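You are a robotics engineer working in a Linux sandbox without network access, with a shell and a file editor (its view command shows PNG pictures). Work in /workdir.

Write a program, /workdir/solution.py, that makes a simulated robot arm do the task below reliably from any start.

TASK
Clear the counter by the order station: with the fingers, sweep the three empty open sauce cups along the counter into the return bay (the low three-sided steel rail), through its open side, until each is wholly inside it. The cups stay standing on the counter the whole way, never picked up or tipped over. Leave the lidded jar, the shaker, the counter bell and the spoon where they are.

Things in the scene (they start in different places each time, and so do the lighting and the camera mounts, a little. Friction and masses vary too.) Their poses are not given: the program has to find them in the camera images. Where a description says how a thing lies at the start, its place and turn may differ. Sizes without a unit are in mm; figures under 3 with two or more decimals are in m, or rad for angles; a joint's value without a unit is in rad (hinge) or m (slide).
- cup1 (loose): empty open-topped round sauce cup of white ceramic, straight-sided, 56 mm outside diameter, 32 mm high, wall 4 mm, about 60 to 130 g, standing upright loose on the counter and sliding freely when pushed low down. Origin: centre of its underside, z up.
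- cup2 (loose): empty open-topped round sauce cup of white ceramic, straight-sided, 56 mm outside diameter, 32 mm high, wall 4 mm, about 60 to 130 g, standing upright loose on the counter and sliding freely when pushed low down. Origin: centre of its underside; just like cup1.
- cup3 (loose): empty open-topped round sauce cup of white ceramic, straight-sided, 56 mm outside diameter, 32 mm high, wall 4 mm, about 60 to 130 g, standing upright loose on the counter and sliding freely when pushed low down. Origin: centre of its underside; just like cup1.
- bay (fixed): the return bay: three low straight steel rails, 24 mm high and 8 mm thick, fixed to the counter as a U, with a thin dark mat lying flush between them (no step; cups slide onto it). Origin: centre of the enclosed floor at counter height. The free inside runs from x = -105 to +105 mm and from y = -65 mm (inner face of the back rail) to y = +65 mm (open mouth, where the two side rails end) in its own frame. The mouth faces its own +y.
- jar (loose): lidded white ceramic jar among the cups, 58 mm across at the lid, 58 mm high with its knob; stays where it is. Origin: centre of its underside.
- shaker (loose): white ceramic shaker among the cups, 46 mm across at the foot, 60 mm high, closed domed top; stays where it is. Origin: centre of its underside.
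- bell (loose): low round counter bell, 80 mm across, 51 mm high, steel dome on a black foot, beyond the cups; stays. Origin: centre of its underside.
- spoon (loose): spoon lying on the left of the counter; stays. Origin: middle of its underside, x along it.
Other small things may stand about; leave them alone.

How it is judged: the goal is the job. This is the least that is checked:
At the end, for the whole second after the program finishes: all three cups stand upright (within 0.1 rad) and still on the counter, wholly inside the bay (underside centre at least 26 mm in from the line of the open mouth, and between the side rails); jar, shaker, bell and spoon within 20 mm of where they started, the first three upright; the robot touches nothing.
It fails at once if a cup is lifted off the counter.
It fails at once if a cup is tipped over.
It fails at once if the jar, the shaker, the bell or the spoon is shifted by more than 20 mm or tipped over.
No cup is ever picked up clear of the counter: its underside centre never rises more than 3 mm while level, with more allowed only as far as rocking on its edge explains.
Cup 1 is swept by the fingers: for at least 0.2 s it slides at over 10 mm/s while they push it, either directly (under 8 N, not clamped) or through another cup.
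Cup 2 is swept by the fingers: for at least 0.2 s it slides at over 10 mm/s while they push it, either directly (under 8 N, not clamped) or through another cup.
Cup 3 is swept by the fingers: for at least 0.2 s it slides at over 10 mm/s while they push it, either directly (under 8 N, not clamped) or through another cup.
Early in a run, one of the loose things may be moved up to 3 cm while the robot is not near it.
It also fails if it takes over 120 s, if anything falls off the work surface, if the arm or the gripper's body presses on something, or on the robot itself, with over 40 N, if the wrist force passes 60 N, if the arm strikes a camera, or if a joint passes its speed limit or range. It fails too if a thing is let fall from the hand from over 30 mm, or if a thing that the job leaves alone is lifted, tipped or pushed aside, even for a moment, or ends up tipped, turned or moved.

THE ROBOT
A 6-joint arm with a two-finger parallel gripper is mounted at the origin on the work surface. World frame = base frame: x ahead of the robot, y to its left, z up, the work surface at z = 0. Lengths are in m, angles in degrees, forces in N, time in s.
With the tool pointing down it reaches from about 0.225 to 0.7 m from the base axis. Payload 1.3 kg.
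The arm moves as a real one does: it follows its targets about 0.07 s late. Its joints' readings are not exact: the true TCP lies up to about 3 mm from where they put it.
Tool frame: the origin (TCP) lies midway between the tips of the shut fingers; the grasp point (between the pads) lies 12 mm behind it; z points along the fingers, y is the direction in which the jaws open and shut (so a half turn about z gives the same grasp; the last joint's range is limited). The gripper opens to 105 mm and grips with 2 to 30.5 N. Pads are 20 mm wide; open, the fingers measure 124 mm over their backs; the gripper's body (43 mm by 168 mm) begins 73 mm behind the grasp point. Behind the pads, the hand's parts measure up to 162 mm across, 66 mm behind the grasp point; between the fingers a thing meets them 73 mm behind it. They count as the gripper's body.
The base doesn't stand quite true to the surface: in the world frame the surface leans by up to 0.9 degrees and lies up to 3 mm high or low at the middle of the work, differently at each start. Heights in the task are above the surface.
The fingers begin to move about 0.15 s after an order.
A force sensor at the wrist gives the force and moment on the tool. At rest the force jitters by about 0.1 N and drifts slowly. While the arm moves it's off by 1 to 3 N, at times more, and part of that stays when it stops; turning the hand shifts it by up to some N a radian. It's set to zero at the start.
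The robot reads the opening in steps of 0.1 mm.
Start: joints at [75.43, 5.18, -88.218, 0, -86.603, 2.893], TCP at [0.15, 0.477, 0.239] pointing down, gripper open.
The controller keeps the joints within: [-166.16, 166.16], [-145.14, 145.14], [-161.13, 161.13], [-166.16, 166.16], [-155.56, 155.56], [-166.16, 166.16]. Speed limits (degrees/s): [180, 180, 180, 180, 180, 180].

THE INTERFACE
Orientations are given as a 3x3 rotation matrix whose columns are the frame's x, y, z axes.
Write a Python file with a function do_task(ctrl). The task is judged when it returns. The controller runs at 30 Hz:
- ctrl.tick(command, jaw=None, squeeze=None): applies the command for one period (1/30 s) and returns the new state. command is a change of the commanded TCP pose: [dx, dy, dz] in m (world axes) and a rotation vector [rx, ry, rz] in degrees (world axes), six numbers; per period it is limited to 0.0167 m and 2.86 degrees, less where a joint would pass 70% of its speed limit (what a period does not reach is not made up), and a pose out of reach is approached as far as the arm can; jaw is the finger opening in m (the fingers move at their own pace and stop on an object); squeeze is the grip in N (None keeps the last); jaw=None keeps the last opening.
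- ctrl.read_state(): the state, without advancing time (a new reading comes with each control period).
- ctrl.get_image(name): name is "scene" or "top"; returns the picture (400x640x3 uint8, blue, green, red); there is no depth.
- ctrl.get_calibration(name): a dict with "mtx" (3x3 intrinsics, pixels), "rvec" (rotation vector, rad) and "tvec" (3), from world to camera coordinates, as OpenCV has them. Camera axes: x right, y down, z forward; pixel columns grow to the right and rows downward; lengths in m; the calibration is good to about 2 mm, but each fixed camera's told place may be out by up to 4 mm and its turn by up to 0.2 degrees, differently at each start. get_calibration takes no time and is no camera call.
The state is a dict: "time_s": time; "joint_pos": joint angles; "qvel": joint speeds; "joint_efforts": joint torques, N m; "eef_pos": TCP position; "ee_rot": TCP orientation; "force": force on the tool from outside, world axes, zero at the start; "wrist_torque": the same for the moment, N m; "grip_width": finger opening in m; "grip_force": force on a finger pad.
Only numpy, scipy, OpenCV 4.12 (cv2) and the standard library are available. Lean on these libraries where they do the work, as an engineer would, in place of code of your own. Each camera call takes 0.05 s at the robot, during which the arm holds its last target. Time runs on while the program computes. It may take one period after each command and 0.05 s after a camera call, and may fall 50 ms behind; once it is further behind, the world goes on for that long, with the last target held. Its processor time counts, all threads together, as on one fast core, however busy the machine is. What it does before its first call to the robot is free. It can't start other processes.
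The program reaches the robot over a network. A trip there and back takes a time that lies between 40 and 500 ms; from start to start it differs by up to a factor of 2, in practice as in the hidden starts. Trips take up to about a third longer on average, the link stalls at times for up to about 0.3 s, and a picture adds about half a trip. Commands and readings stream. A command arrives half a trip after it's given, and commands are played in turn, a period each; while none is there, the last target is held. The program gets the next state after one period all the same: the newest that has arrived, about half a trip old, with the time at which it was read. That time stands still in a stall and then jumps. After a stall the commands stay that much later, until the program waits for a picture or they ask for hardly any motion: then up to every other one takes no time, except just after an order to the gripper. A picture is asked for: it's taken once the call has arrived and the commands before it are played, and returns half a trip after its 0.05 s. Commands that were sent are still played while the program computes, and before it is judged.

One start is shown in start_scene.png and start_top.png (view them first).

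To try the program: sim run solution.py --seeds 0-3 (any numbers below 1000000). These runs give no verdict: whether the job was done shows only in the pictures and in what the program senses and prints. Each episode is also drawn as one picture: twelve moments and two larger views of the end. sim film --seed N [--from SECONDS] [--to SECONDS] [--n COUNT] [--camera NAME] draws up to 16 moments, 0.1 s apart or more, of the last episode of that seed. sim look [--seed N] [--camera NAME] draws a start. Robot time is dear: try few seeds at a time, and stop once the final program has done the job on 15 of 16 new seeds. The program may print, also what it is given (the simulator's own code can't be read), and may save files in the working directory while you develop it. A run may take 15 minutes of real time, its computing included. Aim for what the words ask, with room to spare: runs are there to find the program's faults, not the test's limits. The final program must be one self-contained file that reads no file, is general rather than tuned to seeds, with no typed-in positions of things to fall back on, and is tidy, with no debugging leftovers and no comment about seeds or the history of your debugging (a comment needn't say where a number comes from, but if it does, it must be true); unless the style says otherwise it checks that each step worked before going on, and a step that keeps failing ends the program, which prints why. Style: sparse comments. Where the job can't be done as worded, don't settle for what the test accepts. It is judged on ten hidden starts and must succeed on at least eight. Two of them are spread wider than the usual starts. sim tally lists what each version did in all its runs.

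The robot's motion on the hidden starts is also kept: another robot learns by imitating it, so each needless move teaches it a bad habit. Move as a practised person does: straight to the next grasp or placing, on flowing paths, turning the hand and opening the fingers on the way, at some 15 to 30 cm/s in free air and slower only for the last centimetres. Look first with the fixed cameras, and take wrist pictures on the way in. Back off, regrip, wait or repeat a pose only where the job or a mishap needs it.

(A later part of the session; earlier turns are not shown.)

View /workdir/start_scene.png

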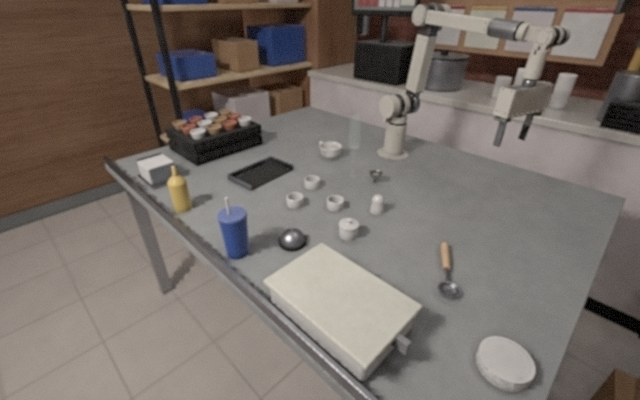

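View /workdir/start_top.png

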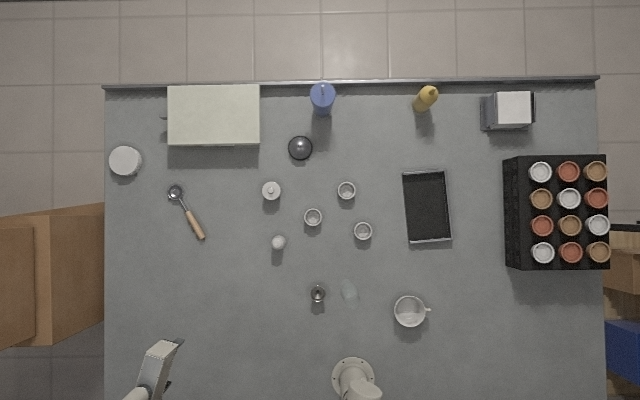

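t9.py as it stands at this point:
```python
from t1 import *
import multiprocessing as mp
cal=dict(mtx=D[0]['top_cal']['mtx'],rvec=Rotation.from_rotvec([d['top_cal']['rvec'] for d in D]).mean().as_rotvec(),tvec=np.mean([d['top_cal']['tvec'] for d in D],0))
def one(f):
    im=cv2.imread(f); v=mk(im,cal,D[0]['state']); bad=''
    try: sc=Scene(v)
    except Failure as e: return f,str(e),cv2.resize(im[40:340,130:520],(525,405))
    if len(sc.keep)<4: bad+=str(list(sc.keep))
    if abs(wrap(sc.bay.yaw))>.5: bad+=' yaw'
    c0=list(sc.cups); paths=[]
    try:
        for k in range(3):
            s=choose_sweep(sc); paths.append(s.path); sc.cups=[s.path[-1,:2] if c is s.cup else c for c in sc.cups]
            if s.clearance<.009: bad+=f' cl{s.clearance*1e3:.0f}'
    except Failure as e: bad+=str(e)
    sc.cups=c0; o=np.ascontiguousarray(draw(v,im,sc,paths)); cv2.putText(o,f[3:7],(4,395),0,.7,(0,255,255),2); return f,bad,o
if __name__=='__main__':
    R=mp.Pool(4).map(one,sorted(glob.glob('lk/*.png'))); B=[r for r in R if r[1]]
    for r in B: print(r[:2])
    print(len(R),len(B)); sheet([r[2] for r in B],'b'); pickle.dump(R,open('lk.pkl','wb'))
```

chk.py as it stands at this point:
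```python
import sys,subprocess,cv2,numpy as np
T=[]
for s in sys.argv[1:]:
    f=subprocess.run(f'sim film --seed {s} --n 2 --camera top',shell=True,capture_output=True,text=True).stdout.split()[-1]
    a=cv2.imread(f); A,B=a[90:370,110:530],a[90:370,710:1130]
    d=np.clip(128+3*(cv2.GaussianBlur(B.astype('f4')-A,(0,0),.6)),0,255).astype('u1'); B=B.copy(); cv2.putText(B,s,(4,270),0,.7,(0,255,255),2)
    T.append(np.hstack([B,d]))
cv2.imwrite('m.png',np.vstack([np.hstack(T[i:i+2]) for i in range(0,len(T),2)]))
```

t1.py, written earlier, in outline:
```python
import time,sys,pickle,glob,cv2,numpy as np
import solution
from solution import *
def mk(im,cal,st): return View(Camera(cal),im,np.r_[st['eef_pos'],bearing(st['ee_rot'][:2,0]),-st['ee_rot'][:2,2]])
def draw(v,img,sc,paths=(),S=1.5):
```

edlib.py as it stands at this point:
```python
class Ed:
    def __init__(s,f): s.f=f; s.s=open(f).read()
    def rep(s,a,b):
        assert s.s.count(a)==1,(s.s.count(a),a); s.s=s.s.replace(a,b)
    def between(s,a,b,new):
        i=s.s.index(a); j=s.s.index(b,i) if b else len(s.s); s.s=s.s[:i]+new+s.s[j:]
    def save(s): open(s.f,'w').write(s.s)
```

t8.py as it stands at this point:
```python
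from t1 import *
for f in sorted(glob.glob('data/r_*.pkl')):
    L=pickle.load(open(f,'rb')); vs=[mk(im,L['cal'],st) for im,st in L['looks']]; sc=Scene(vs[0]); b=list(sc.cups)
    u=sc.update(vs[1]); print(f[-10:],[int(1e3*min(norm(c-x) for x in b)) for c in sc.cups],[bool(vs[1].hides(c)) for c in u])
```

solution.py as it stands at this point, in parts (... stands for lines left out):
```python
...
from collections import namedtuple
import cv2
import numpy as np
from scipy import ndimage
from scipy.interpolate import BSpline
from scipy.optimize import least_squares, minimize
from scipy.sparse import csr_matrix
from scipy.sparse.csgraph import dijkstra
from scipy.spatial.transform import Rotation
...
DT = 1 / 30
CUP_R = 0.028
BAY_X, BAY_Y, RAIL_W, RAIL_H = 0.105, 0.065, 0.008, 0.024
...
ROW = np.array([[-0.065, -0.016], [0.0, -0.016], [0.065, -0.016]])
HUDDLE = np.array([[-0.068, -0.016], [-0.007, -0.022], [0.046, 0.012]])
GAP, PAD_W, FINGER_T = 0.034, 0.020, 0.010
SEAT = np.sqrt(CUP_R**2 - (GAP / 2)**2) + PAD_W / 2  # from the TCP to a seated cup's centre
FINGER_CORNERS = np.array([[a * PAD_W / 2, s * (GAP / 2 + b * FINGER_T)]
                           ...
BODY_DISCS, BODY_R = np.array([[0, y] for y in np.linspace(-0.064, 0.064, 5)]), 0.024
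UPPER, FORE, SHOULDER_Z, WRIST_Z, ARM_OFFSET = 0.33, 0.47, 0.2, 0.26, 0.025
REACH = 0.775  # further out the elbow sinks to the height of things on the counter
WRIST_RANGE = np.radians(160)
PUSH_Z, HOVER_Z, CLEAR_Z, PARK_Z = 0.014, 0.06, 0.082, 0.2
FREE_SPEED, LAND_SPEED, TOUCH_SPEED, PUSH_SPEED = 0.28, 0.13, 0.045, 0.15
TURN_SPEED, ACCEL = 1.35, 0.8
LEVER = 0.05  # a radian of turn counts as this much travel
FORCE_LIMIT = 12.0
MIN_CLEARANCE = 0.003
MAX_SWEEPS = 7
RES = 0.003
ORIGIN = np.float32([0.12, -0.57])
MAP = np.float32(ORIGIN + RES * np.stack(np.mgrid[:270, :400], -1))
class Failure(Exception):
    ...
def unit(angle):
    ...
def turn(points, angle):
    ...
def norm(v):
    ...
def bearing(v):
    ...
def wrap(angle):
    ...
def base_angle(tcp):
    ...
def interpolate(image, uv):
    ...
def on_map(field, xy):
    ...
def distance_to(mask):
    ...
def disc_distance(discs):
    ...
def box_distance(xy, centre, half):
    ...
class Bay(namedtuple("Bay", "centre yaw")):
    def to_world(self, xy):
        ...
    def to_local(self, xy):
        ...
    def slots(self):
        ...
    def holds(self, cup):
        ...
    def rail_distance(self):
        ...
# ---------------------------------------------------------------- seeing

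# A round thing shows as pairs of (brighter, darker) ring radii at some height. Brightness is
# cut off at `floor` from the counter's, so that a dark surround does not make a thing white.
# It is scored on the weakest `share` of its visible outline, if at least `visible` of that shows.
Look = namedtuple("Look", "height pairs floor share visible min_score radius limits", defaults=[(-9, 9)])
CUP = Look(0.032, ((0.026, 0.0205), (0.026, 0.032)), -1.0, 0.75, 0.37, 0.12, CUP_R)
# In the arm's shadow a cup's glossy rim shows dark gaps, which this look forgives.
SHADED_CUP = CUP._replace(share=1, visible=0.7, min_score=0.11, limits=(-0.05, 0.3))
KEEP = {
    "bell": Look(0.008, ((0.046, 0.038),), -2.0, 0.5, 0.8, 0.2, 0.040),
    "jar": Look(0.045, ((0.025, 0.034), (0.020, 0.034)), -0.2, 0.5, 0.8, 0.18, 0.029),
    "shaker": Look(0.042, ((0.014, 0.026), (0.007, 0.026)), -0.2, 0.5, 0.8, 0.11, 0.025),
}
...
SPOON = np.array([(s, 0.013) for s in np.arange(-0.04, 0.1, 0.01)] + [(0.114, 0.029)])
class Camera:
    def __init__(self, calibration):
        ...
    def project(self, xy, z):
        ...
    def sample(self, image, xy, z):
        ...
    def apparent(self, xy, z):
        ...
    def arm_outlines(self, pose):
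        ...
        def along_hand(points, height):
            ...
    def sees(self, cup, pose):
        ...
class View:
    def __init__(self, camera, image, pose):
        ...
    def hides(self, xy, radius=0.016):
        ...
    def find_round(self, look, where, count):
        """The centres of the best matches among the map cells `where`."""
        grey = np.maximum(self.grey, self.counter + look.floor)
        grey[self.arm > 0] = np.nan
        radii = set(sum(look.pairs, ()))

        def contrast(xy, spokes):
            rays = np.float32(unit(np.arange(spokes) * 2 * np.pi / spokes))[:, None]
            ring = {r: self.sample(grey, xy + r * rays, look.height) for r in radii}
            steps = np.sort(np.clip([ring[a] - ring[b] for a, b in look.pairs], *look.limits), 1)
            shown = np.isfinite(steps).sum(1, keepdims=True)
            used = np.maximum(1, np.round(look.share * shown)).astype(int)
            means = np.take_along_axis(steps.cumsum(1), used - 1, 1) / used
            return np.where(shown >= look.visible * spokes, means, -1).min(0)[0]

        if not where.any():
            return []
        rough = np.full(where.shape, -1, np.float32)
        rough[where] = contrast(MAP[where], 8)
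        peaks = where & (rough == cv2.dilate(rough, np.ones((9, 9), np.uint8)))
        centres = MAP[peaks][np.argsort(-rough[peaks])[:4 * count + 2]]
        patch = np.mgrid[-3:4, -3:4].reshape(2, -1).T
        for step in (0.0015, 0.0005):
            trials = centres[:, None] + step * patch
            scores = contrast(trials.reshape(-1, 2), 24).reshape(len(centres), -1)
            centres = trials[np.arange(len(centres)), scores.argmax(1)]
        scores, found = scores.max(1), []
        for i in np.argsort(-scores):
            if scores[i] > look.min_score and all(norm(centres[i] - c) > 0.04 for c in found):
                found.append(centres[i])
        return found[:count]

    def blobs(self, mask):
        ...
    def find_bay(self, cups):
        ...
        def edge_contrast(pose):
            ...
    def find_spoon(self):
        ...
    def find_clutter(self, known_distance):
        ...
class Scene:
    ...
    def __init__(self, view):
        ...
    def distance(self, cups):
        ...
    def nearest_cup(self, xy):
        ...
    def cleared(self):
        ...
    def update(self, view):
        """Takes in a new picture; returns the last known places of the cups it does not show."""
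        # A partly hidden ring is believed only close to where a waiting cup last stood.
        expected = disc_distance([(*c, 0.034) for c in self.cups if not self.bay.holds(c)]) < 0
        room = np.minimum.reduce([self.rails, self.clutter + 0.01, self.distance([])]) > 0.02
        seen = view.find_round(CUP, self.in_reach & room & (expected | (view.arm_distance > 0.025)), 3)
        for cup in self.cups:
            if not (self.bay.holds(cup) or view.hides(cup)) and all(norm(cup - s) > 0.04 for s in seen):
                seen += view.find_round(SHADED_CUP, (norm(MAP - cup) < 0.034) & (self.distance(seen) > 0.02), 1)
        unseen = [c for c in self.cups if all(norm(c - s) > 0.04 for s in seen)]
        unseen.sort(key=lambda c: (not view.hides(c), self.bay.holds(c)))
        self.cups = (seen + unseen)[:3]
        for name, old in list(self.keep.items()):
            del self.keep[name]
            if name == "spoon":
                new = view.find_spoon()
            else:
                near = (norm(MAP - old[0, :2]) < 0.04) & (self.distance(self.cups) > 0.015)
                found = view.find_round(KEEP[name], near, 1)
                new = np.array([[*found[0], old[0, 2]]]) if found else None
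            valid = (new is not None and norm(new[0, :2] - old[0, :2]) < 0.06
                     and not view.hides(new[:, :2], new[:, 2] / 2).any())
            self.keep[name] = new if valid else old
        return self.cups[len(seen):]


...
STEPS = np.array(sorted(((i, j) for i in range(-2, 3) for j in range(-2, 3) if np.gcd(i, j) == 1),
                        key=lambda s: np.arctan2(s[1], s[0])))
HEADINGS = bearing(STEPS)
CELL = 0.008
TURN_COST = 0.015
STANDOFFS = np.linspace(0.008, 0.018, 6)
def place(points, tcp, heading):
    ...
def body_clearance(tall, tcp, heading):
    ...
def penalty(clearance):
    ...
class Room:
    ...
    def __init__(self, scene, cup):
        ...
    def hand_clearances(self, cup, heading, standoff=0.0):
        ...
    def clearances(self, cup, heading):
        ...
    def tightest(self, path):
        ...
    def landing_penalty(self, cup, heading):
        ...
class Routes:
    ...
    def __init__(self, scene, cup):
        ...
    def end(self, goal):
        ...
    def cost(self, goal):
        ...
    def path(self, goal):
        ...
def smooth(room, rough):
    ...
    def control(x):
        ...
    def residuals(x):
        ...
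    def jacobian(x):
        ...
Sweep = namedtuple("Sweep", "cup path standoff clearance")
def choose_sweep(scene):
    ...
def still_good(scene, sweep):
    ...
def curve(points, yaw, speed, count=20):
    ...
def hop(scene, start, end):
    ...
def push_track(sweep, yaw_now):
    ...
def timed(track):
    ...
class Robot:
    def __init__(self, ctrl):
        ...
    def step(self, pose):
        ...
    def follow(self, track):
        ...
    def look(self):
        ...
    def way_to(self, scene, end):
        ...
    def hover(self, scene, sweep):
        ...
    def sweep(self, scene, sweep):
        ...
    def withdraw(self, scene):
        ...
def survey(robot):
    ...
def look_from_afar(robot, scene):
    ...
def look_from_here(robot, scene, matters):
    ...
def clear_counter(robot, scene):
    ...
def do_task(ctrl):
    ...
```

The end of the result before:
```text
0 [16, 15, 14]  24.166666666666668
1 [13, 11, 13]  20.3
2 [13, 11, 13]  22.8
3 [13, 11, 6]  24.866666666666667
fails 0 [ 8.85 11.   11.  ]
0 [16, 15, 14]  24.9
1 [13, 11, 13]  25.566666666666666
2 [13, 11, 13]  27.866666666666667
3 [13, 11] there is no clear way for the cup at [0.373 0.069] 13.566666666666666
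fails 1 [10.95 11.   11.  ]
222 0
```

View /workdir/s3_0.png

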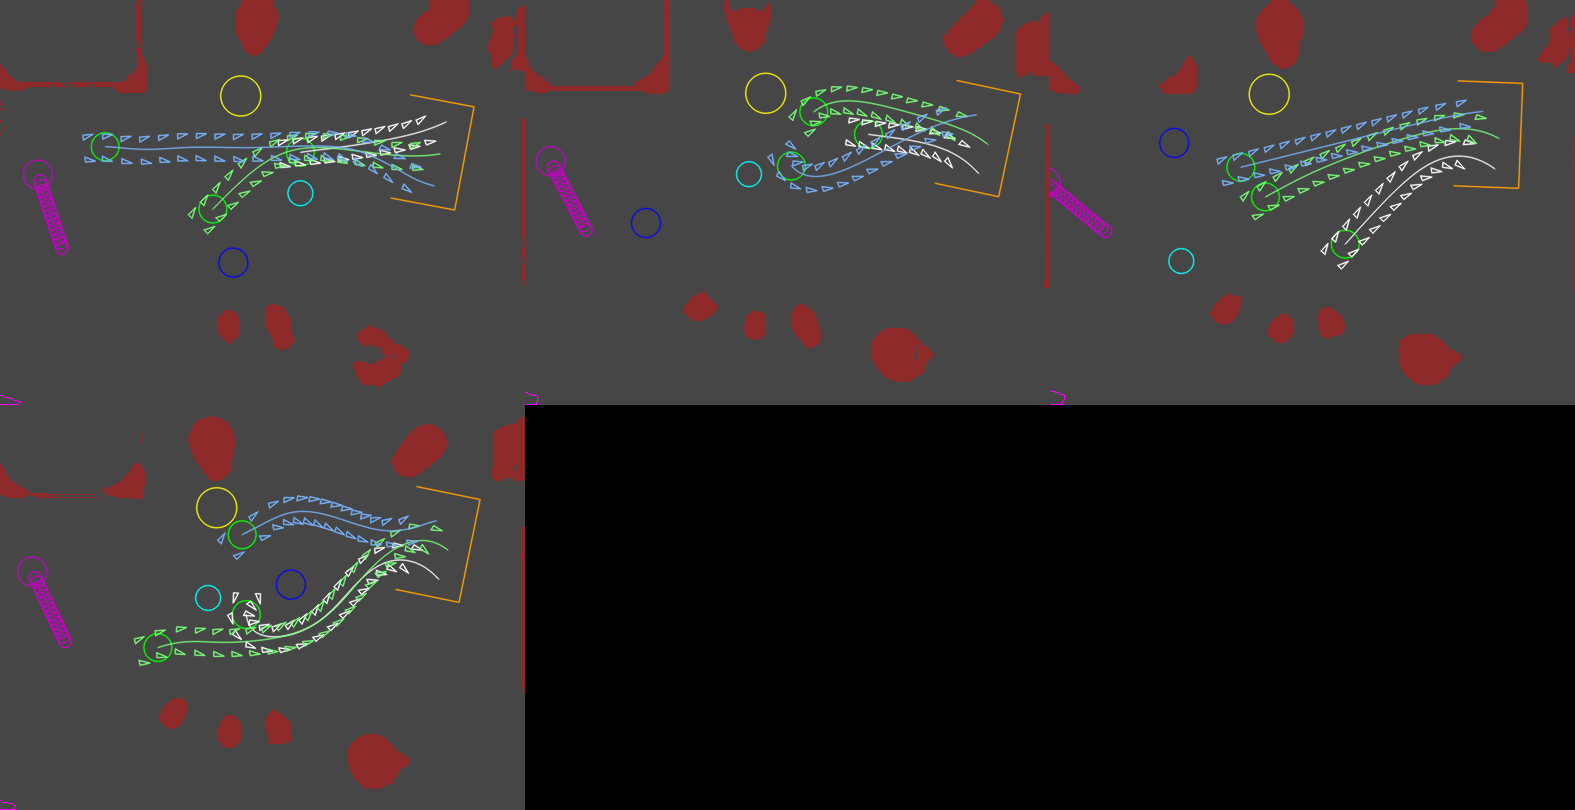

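```bash
cd /workdir; cat > t11.py <<'E'
from t9 import *
import copy
solution.MIN_CLEARANCE=.003
def go(f):
    rng=np.random.default_rng(int(f[3:7])); im=cv2.imread(f); v=mk(im,cal,D[0]['state']); s0=Scene(v); out=[]
    i=int(np.argmin([on_map(s0.clutter,c) for c in s0.cups]))
    if on_map(s0.clutter,s0.cups[i])>.125: return out
    for a in rng.uniform(0,7)+np.arange(4)*np.pi/2:
        sc=copy.deepcopy(s0); p=sc.cups[i]+.028*unit(a)
        if on_map(sc.distance([c for k,c in enumerate(sc.cups) if k!=i]),p)<.03: continue
        sc.cups[i]=p; c0=list(sc.cups); paths=[]; bad=''
        try:
            for k in range(3):
                s=choose_sweep(sc); paths.append(s.path); sc.cups=[s.path[-1,:2] if c is s.cup else c for c in sc.cups]
        except Failure as e: bad=str(e)
        sc.cups=c0; out.append((f,bad,draw(v,im,sc,paths) if bad else None))
    return out
if __name__=='__main__':
    R=sum(mp.Pool(4).map(go,sorted(glob.glob('lk/*.png'))),[]); B=[r for r in R if r[1]]
    print(len(R),[r[:2] for r in B]); sheet([r[2] for r in B],'b')
E
OMP_NUM_THREADS=1 OPENBLAS_NUM_THREADS=1 python3 t11.py
```

```text
191 [('lk/2089.png', 'there is no clear way for the cup at [0.743 0.101]'), ('lk/2133.png', 'there is no clear way for the cup at [0.697 0.261]')]
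```

```bash
cd /workdir; python3 -m pyflakes solution.py 2>/dev/null; sim run solution.py --seeds 1001,2219 | grep -v -e printed -e drawn; python3 chk.py 1001 2219; cp m.png ma.png; sim run solution.py --seeds 3000-3007 | grep -v -e printed -e drawn; python3 chk.py $(seq 3000 3007); python3 -c "
import cv2,numpy as np; cv2.imwrite('m.png',np.vstack([cv2.imread('ma.png'),cv2.imread('m.png')]))"
```

View /workdir/m.png

```text
seed 1001: ran (26.33 s, 0.57 s of it while the program computed)
  peaks (forces smoothed over 0.04 s; joint_speed as a share of its limit): {'wrist_N': 1.89, 'joint_speed': 0.29}
    Stopped: not all three cups are in sight.
seed 2219: ran (27.67 s, 0.42 s of it while the program computed)
  peaks (forces smoothed over 0.04 s; joint_speed as a share of its limit): {'wrist_N': 0.91, 'joint_speed': 0.37}
    All three cups are in the bay.
2 run
seed 3000: ran (31.24 s, 0.75 s of it while the program computed)
  peaks (forces smoothed over 0.04 s; joint_speed as a share of its limit): {'wrist_N': 1.93, 'joint_speed': 0.34}
    All three cups are in the bay.
seed 3001: ran (24.06 s, 0.44 s of it while the program computed)
  peaks (forces smoothed over 0.04 s; joint_speed as a share of its limit): {'wrist_N': 1.96, 'joint_speed': 0.42}
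    All three cups are in the bay.
seed 3002: ran (26.04 s, 0.47 s of it while the program computed)
  peaks (forces smoothed over 0.04 s; joint_speed as a share of its limit): {'wrist_N': 1.88, 'joint_speed': 0.35}
    All three cups are in the bay.
seed 3003: ran (27.14 s, 0.48 s of it while the program computed)
  peaks (forces smoothed over 0.04 s; joint_speed as a share of its limit): {'wrist_N': 1.38, 'joint_speed': 0.37}
    All three cups are in the bay.
seed 3004: ran (20.06 s, 0.34 s of it while the program computed)
  peaks (forces smoothed over 0.04 s; joint_speed as a share of its limit): {'wrist_N': 1.94, 'joint_speed': 0.37}
    All three cups are in the bay.
seed 3005: ran (29.16 s, 0.54 s of it while the program computed)
  peaks (forces smoothed over 0.04 s; joint_speed as a share of its limit): {'wrist_N': 1.94, 'joint_speed': 0.37}
    All three cups are in the bay.
seed 3006: ran (26.87 s, 0.5 s of it while the program computed)
  peaks (forces smoothed over 0.04 s; joint_speed as a share of its limit): {'wrist_N': 1.7, 'joint_speed': 0.47}
    All three cups are in the bay.
seed 3007: ran (22.58 s, 0.38 s of it while the program computed)
  peaks (forces smoothed over 0.04 s; joint_speed as a share of its limit): {'wrist_N': 1.17, 'joint_speed': 0.55}
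    All three cups are in the bay.
8 run
```

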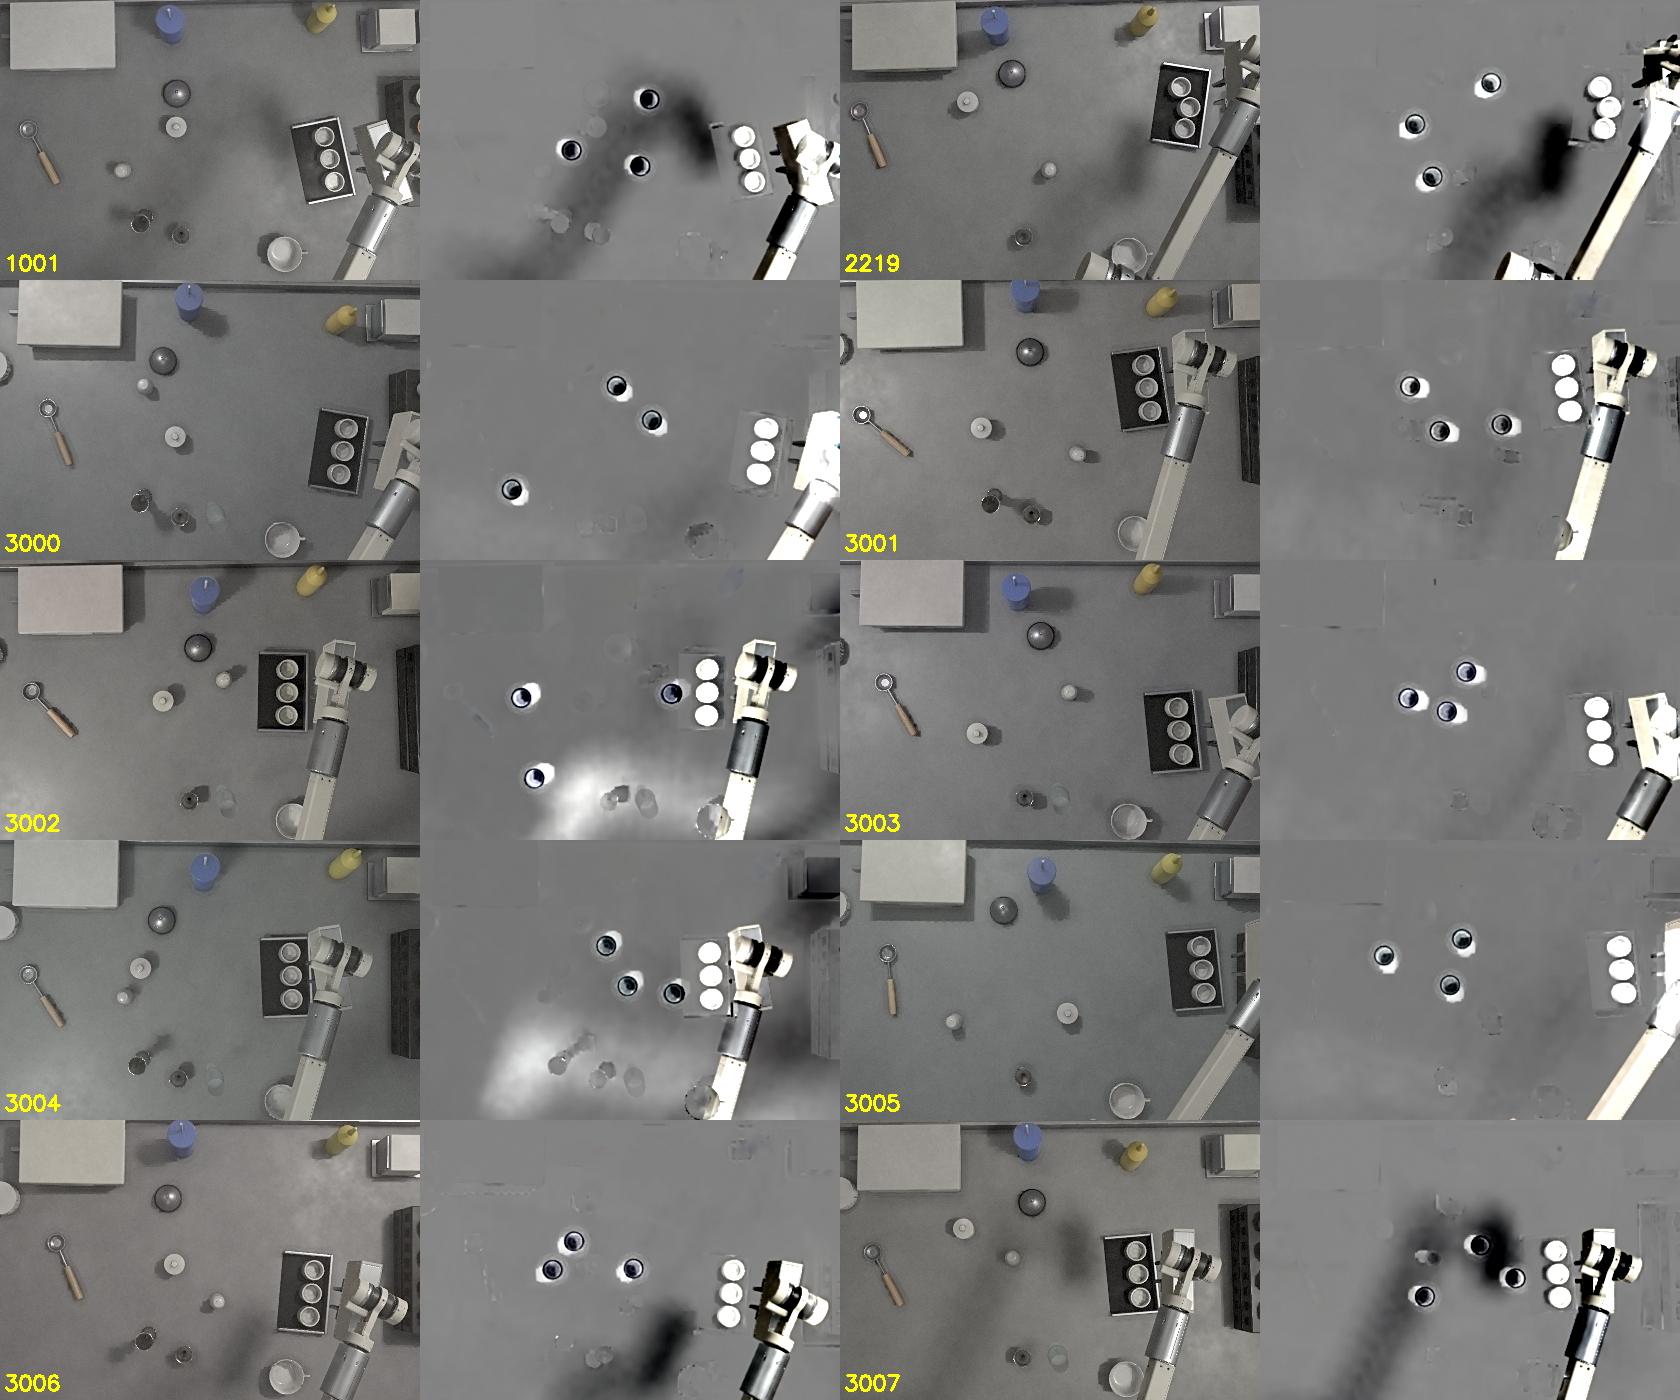

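```bash
cd /workdir; cat solution.py wrap.py > dev.py; sim run dev.py --seeds 1001 | grep -e look -e Stop; python3 - <<'E'
from t1 import *
src=open('solution.py').read().replace("        return found[:count]\n","        print([(round(float(scores[i]),2),centres[i].round(3).tolist()) for i in np.argsort(-scores)[:5]])\n        return found[:count]\n")
L=pickle.load(open(sorted(glob.glob('data/r_*.pkl'))[-1],'rb')); sc=Scene(mk(L['looks'][0][0],L['cal'],L['looks'][0][1])); exec(src)
v=mk(L['looks'][-1][0],L['cal'],L['looks'][-1][1]); S=sc.bay.slots(); print(S,on_map(v.arm_distance,S),on_map(sc.clutter,S))
w=norm(MAP-sc.bay.centre)<.09
v.find_round(CUP,w,3); v.find_round(SHADED_CUP,w,3)
E
```

```text
      look t=4.0 unseen 0 moved [ 0 17  1  1  0  1  1] lean 11 bay []
      look t=8.6 unseen 1 moved [0 1 0 1 0 1 0] lean 0 bay [[-65, -16]]
      look t=14.9 unseen 2 moved [0 0 0 0 1 0 0] lean 0 bay [[-65, -16], [0, -16]]
      look t=24.4 unseen 1 moved [3 1 0 0 1 3 1] lean 0 bay [[2, -18], [65, -17], [-65, -16]]
      look t=24.7 unseen 1 moved [0 0 0 0 0 3 1] lean 0 bay [[65, -17], [2, -18], [-65, -16]]
      look t=25.1 unseen 1 moved [0 0 0 1 0 2 1] lean 0 bay [[65, -17], [2, -18], [-65, -16]]
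    Stopped: not all three cups are in sight.
[[ 0.4151563  -0.32396932]
 [ 0.47911136 -0.31236112]
 [ 0.54306642 -0.30075291]] [0.05720318 0.04645534 0.06283367] [0.15308453 0.164625   0.17625   ]
```

```bash
cd /workdir; python3 - <<'E'
from t1 import *
src=open('solution.py').read().replace("        return found[:count]\n","        print([(round(float(scores[i]),2),centres[i].round(3).tolist()) for i in np.argsort(-scores)[:5]])\n        return found[:count]\n")
L=pickle.load(open(sorted(glob.glob('data/r_*.pkl'))[-1],'rb')); sc=Scene(mk(L['looks'][0][0],L['cal'],L['looks'][0][1])); exec(src)
st=L['looks'][-1][1]; v=View(Camera(L['cal']),L['looks'][-1][0],np.r_[st['eef_pos'],bearing(st['ee_rot'][:2,0]),0,0])
w=norm(MAP-sc.bay.centre)<.09
v.find_round(CUP,w,3); v.find_round(SHADED_CUP,w,3); v.find_round(CUP,sc.in_reach&(sc.clutter>.01)&(sc.rails>.02),3)
E
```

```text
[(0.15, [0.543, -0.301]), (0.15, [0.481, -0.314]), (0.08, [0.416, -0.326]), (-0.01, [0.501, -0.357]), (-0.02, [0.539, -0.35])]
[(0.18, [0.543, -0.301]), (0.18, [0.481, -0.315]), (0.15, [0.416, -0.326]), (0.11, [0.418, -0.347]), (0.11, [0.528, -0.33])]
[(0.15, [0.543, -0.301]), (0.15, [0.481, -0.314]), (0.08, [0.416, -0.326]), (-0.01, [0.559, 0.485]), (-0.01, [0.534, 0.525])]
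```

```bash
cd /workdir; python3 - <<'E'
from edlib import Ed
e=Ed('solution.py')
e.rep('''            if not (self.bay.holds(cup) or view.hides(cup)) and all(norm(cup - s) > 0.04 for s in seen):
                seen += view.find_round(SHADED_CUP, (norm(MAP - cup) < 0.034) & (self.distance(seen) > 0.02), 1)
''','''            hidden = view.hides(cup, CUP_R) if self.bay.holds(cup) else view.hides(cup)
            if not hidden and all(norm(cup - s) > 0.04 for s in seen):
                near = room & (norm(MAP - cup) < 0.034) & (self.distance(seen) > 0.02)
                seen += view.find_round(FAINT_CUP, near, 1)
''')
e.s=e.s.replace("SHADED_CUP","FAINT_CUP")
e.rep("# In the arm's shadow a cup's glossy rim shows dark gaps, which this look forgives.","# Shadow or glare leaves gaps in a cup's glossy rim, which this look forgives.")
e.save()
E
python3 - <<'E'
from t1 import *
for f in sorted(glob.glob('data/r_*.pkl'))[-9:]:
    L=pickle.load(open(f,'rb')); vs=[mk(im,L['cal'],st) for im,st in L['looks']]; sc=Scene(vs[0]); u=sc.update(vs[1]); sc.cups=list(sc.bay.slots())
    print(len(u),len(sc.update(vs[-1])),[(sc.bay.to_local(c)*1e3).round().tolist() for c in sc.cups])
E
sim run solution.py --seeds 4000-4007 | grep -v -e printed -e drawn; python3 chk.py $(seq 4000 4007)
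```

View /workdir/m.png

```text
0 0 [[64.0, -13.0], [-65.0, -13.0], [-1.0, -14.0]]
0 0 [[-0.0, -17.0], [-66.0, -17.0], [65.0, -19.0]]
0 0 [[61.0, -17.0], [-68.0, -16.0], [-3.0, -16.0]]
0 0 [[65.0, -12.0], [-65.0, -12.0], [-0.0, -12.0]]
0 0 [[-61.0, -14.0], [67.0, -14.0], [4.0, -15.0]]
0 0 [[2.0, -18.0], [67.0, -19.0], [-62.0, -18.0]]
0 0 [[-63.0, -15.0], [1.0, -14.0], [65.0, -14.0]]
1 0 [[62.0, -14.0], [-4.0, -15.0], [-68.0, -14.0]]
0 0 [[65.0, -17.0], [2.0, -18.0], [-64.0, -18.0]]
seed 4000: ran (27.53 s, 0.61 s of it while the program computed)
  peaks (forces smoothed over 0.04 s; joint_speed as a share of its limit): {'wrist_N': 1.63, 'joint_speed': 0.39}
    All three cups are in the bay.
seed 4001: ran (24.02 s, 0.48 s of it while the program computed)
  peaks (forces smoothed over 0.04 s; joint_speed as a share of its limit): {'wrist_N': 1.09, 'joint_speed': 0.46}
    All three cups are in the bay.
seed 4002: ran (27.15 s, 0.5 s of it while the program computed)
  peaks (forces smoothed over 0.04 s; joint_speed as a share of its limit): {'wrist_N': 1.57, 'joint_speed': 0.31}
    All three cups are in the bay.
seed 4003: ran (25.36 s, 0.43 s of it while the program computed)
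  peaks (forces smoothed over 0.04 s; joint_speed as a share of its limit): {'wrist_N': 1.96, 'joint_speed': 0.37}
    All three cups are in the bay.
seed 4004: ran (24.5 s, 0.42 s of it while the program computed)
  peaks (forces smoothed over 0.04 s; joint_speed as a share of its limit): {'wrist_N': 1.31, 'joint_speed': 0.21}
    All three cups are in the bay.
seed 4005: ran (28.97 s, 0.57 s of it while the program computed)
  peaks (forces smoothed over 0.04 s; joint_speed as a share of its limit): {'wrist_N': 1.99, 'joint_speed': 0.36}
    All three cups are in the bay.
seed 4006: ran (22.95 s, 0.42 s of it while the program computed)
  peaks (forces smoothed over 0.04 s; joint_speed as a share of its limit): {'wrist_N': 0.88, 'joint_speed': 0.51}
    All three cups are in the bay.
seed 4007: ran (29.92 s, 0.48 s of it while the program computed)
  peaks (forces smoothed over 0.04 s; joint_speed as a share of its limit): {'wrist_N': 1.31, 'joint_speed': 0.33}
    All three cups are in the bay.
8 run
```

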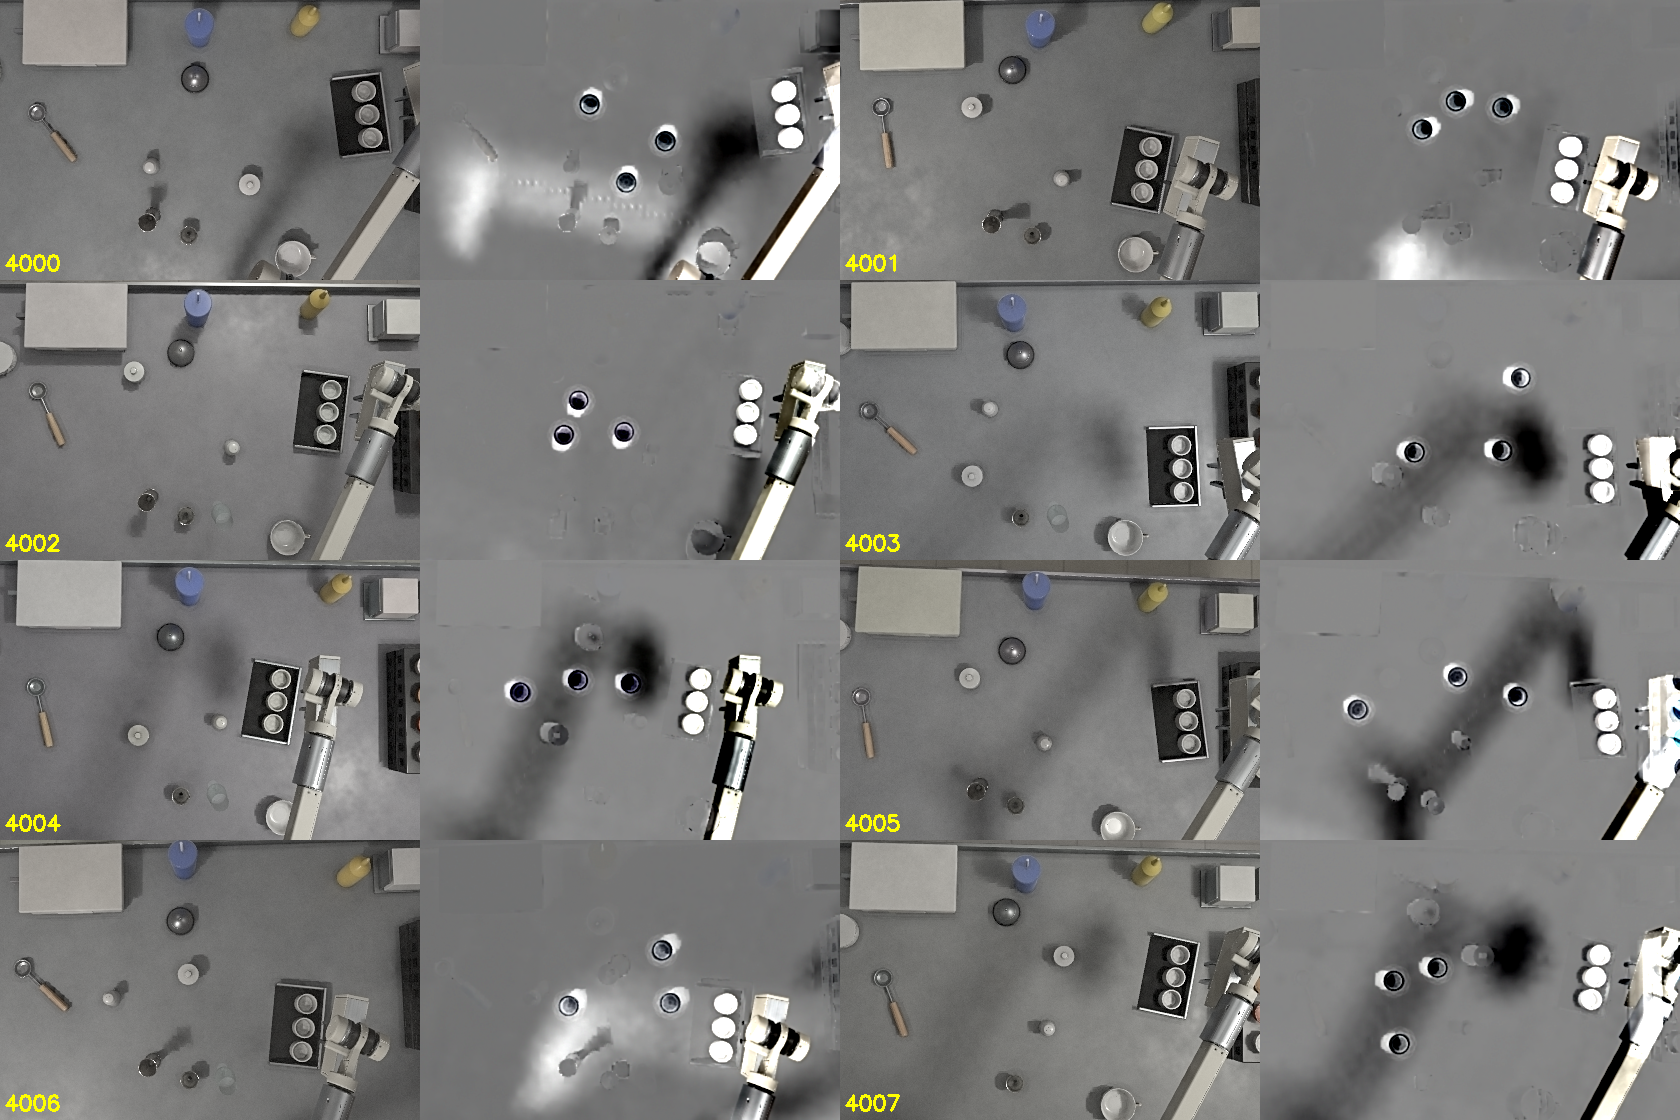

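```bash
cd /workdir; sim run solution.py --seeds 4008-4015 | grep -v -e printed -e drawn; python3 chk.py $(seq 4008 4015); cp $(sim film --seed 4008 --from 3.5 --to 9.5 --n 16 --camera scene | awk '{print $2}') f.png; sim tally solution.py
```

View /workdir/m.png

View /workdir/f.png

```text
seed 4008: ran (29.29 s, 0.63 s of it while the program computed)
  peaks (forces smoothed over 0.04 s; joint_speed as a share of its limit): {'wrist_N': 1.86, 'joint_speed': 0.43}
    All three cups are in the bay.
seed 4009: ran (27.48 s, 0.54 s of it while the program computed)
  peaks (forces smoothed over 0.04 s; joint_speed as a share of its limit): {'wrist_N': 2.0, 'joint_speed': 0.49}
    All three cups are in the bay.
seed 4010: ran (27.14 s, 0.43 s of it while the program computed)
  peaks (forces smoothed over 0.04 s; joint_speed as a share of its limit): {'wrist_N': 1.91, 'joint_speed': 0.32}
    All three cups are in the bay.
seed 4011: ran (25.55 s, 0.54 s of it while the program computed)
  peaks (forces smoothed over 0.04 s; joint_speed as a share of its limit): {'wrist_N': 1.87, 'joint_speed': 0.3}
    All three cups are in the bay.
seed 4012: ran (27.55 s, 0.5 s of it while the program computed)
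  peaks (forces smoothed over 0.04 s; joint_speed as a share of its limit): {'wrist_N': 1.91, 'joint_speed': 0.35}
    All three cups are in the bay.
seed 4013: ran (30.22 s, 0.47 s of it while the program computed)
  peaks (forces smoothed over 0.04 s; joint_speed as a share of its limit): {'wrist_N': 1.96, 'joint_speed': 0.31}
    All three cups are in the bay.
seed 4014: ran (30.98 s, 0.53 s of it while the program computed)
  peaks (forces smoothed over 0.04 s; joint_speed as a share of its limit): {'wrist_N': 1.9, 'joint_speed': 0.36}
    All three cups are in the bay.
seed 4015: ran (29.66 s, 0.58 s of it while the program computed)
  peaks (forces smoothed over 0.04 s; joint_speed as a share of its limit): {'wrist_N': 1.84, 'joint_speed': 0.26}
    All three cups are in the bay.
8 run
versions 1-1: 2 runs
version 2, cap.py: 24 runs, on seeds 2-25; peak wrist force 0 N, highest fall 0 mm, largest shift of a thing to be left alone 0 mm
version 3, probe.py: 1 runs, on seeds 1; peak wrist force 3 N, highest fall 0 mm, largest shift of a thing to be left alone 0 mm
version 4, idle.py: 6 runs, on seeds 0-5; peak wrist force 0 N, highest fall 0 mm, largest shift of a thing to be left alone 0 mm
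version 5, probe.py: 1 runs, on seeds 1; peak wrist force 1 N, highest fall 0 mm, largest shift of a thing to be left alone 0 mm
version 6, dev.py: 2 runs, on seeds 0-1; peak wrist force 2 N, highest fall 0 mm, largest shift of a thing to be left alone 0 mm
version 7, dev.py: 6 runs, on seeds 2-7; peak wrist force 32 N, highest fall 4 mm, largest shift of a thing to be left alone 0 mm
version 8, dev.py: 4 runs, on seeds 2-5; peak wrist force 2 N, highest fall 0 mm, largest shift of a thing to be left alone 0 mm
version 9, dev.py: 4 runs, on seeds 10,14,18,23; peak wrist force 2 N, highest fall 0 mm, largest shift of a thing to be left alone 0 mm
version 10, solution.py: 8 runs, on seeds 1000-1007; peak wrist force 2 N, highest fall 0 mm, largest shift of a thing to be left alone 0 mm
version 11, solution.py: 10 runs, on seeds 1001,2219,3000-3007; peak wrist force 2 N, highest fall 0 mm, largest shift of a thing to be left alone 0 mm
version 12, dev.py: 1 runs, on seeds 1001; peak wrist force 2 N, highest fall 0 mm, largest shift of a thing to be left alone 0 mm
version 13, solution.py as it stands: 16 runs, on seeds 4000-4015; peak wrist force 2 N, highest fall 0 mm, largest shift of a thing to be left alone 0 mm
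```

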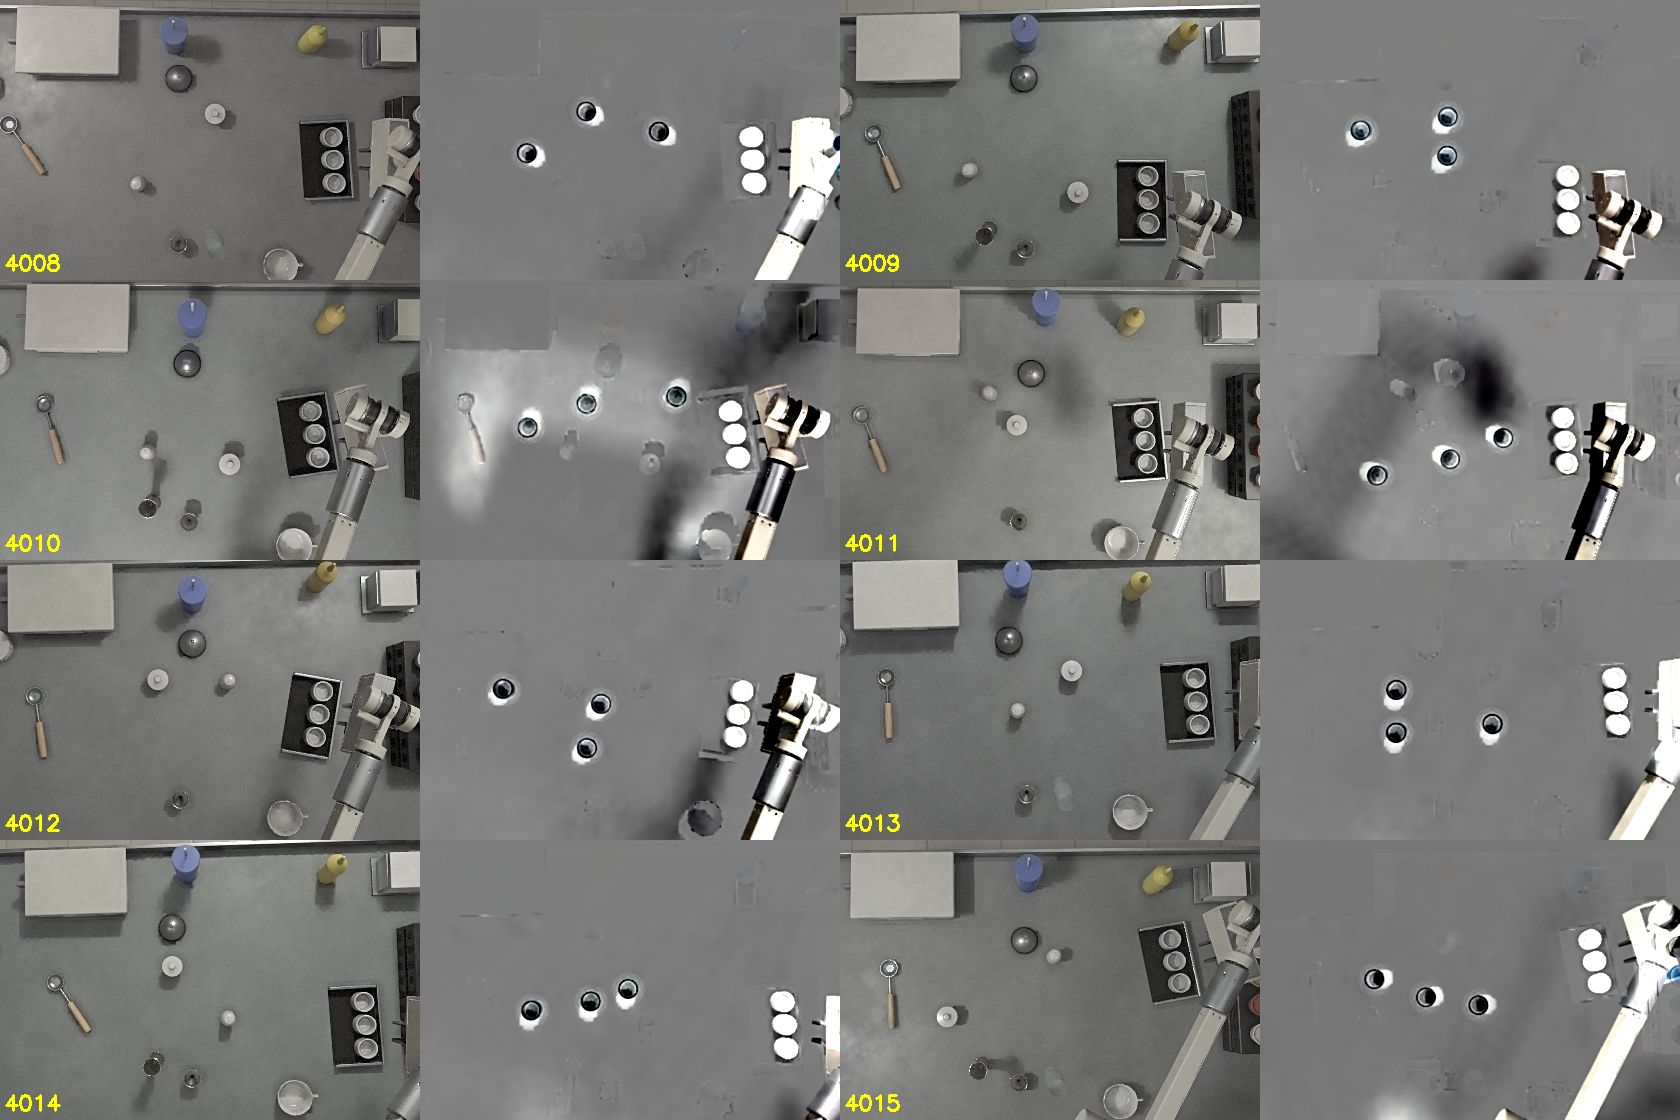

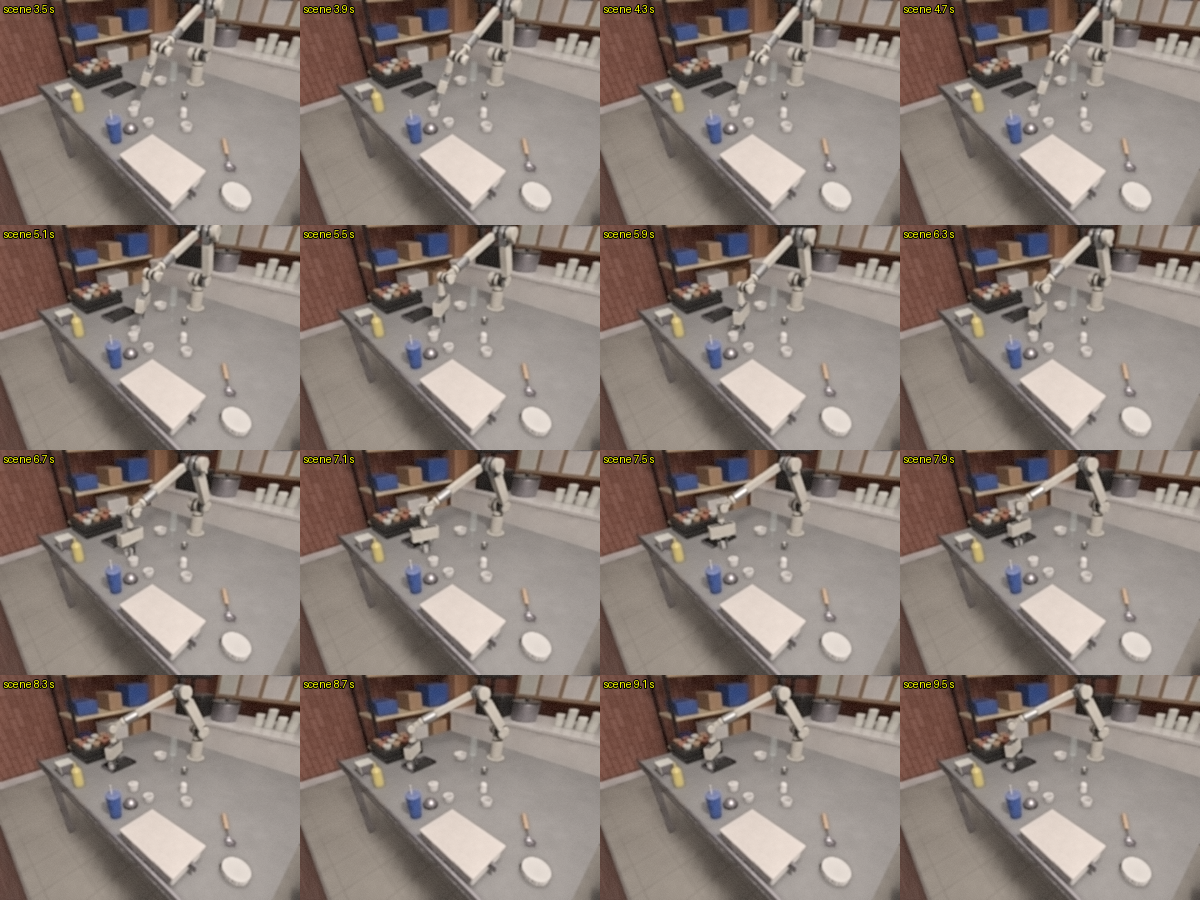

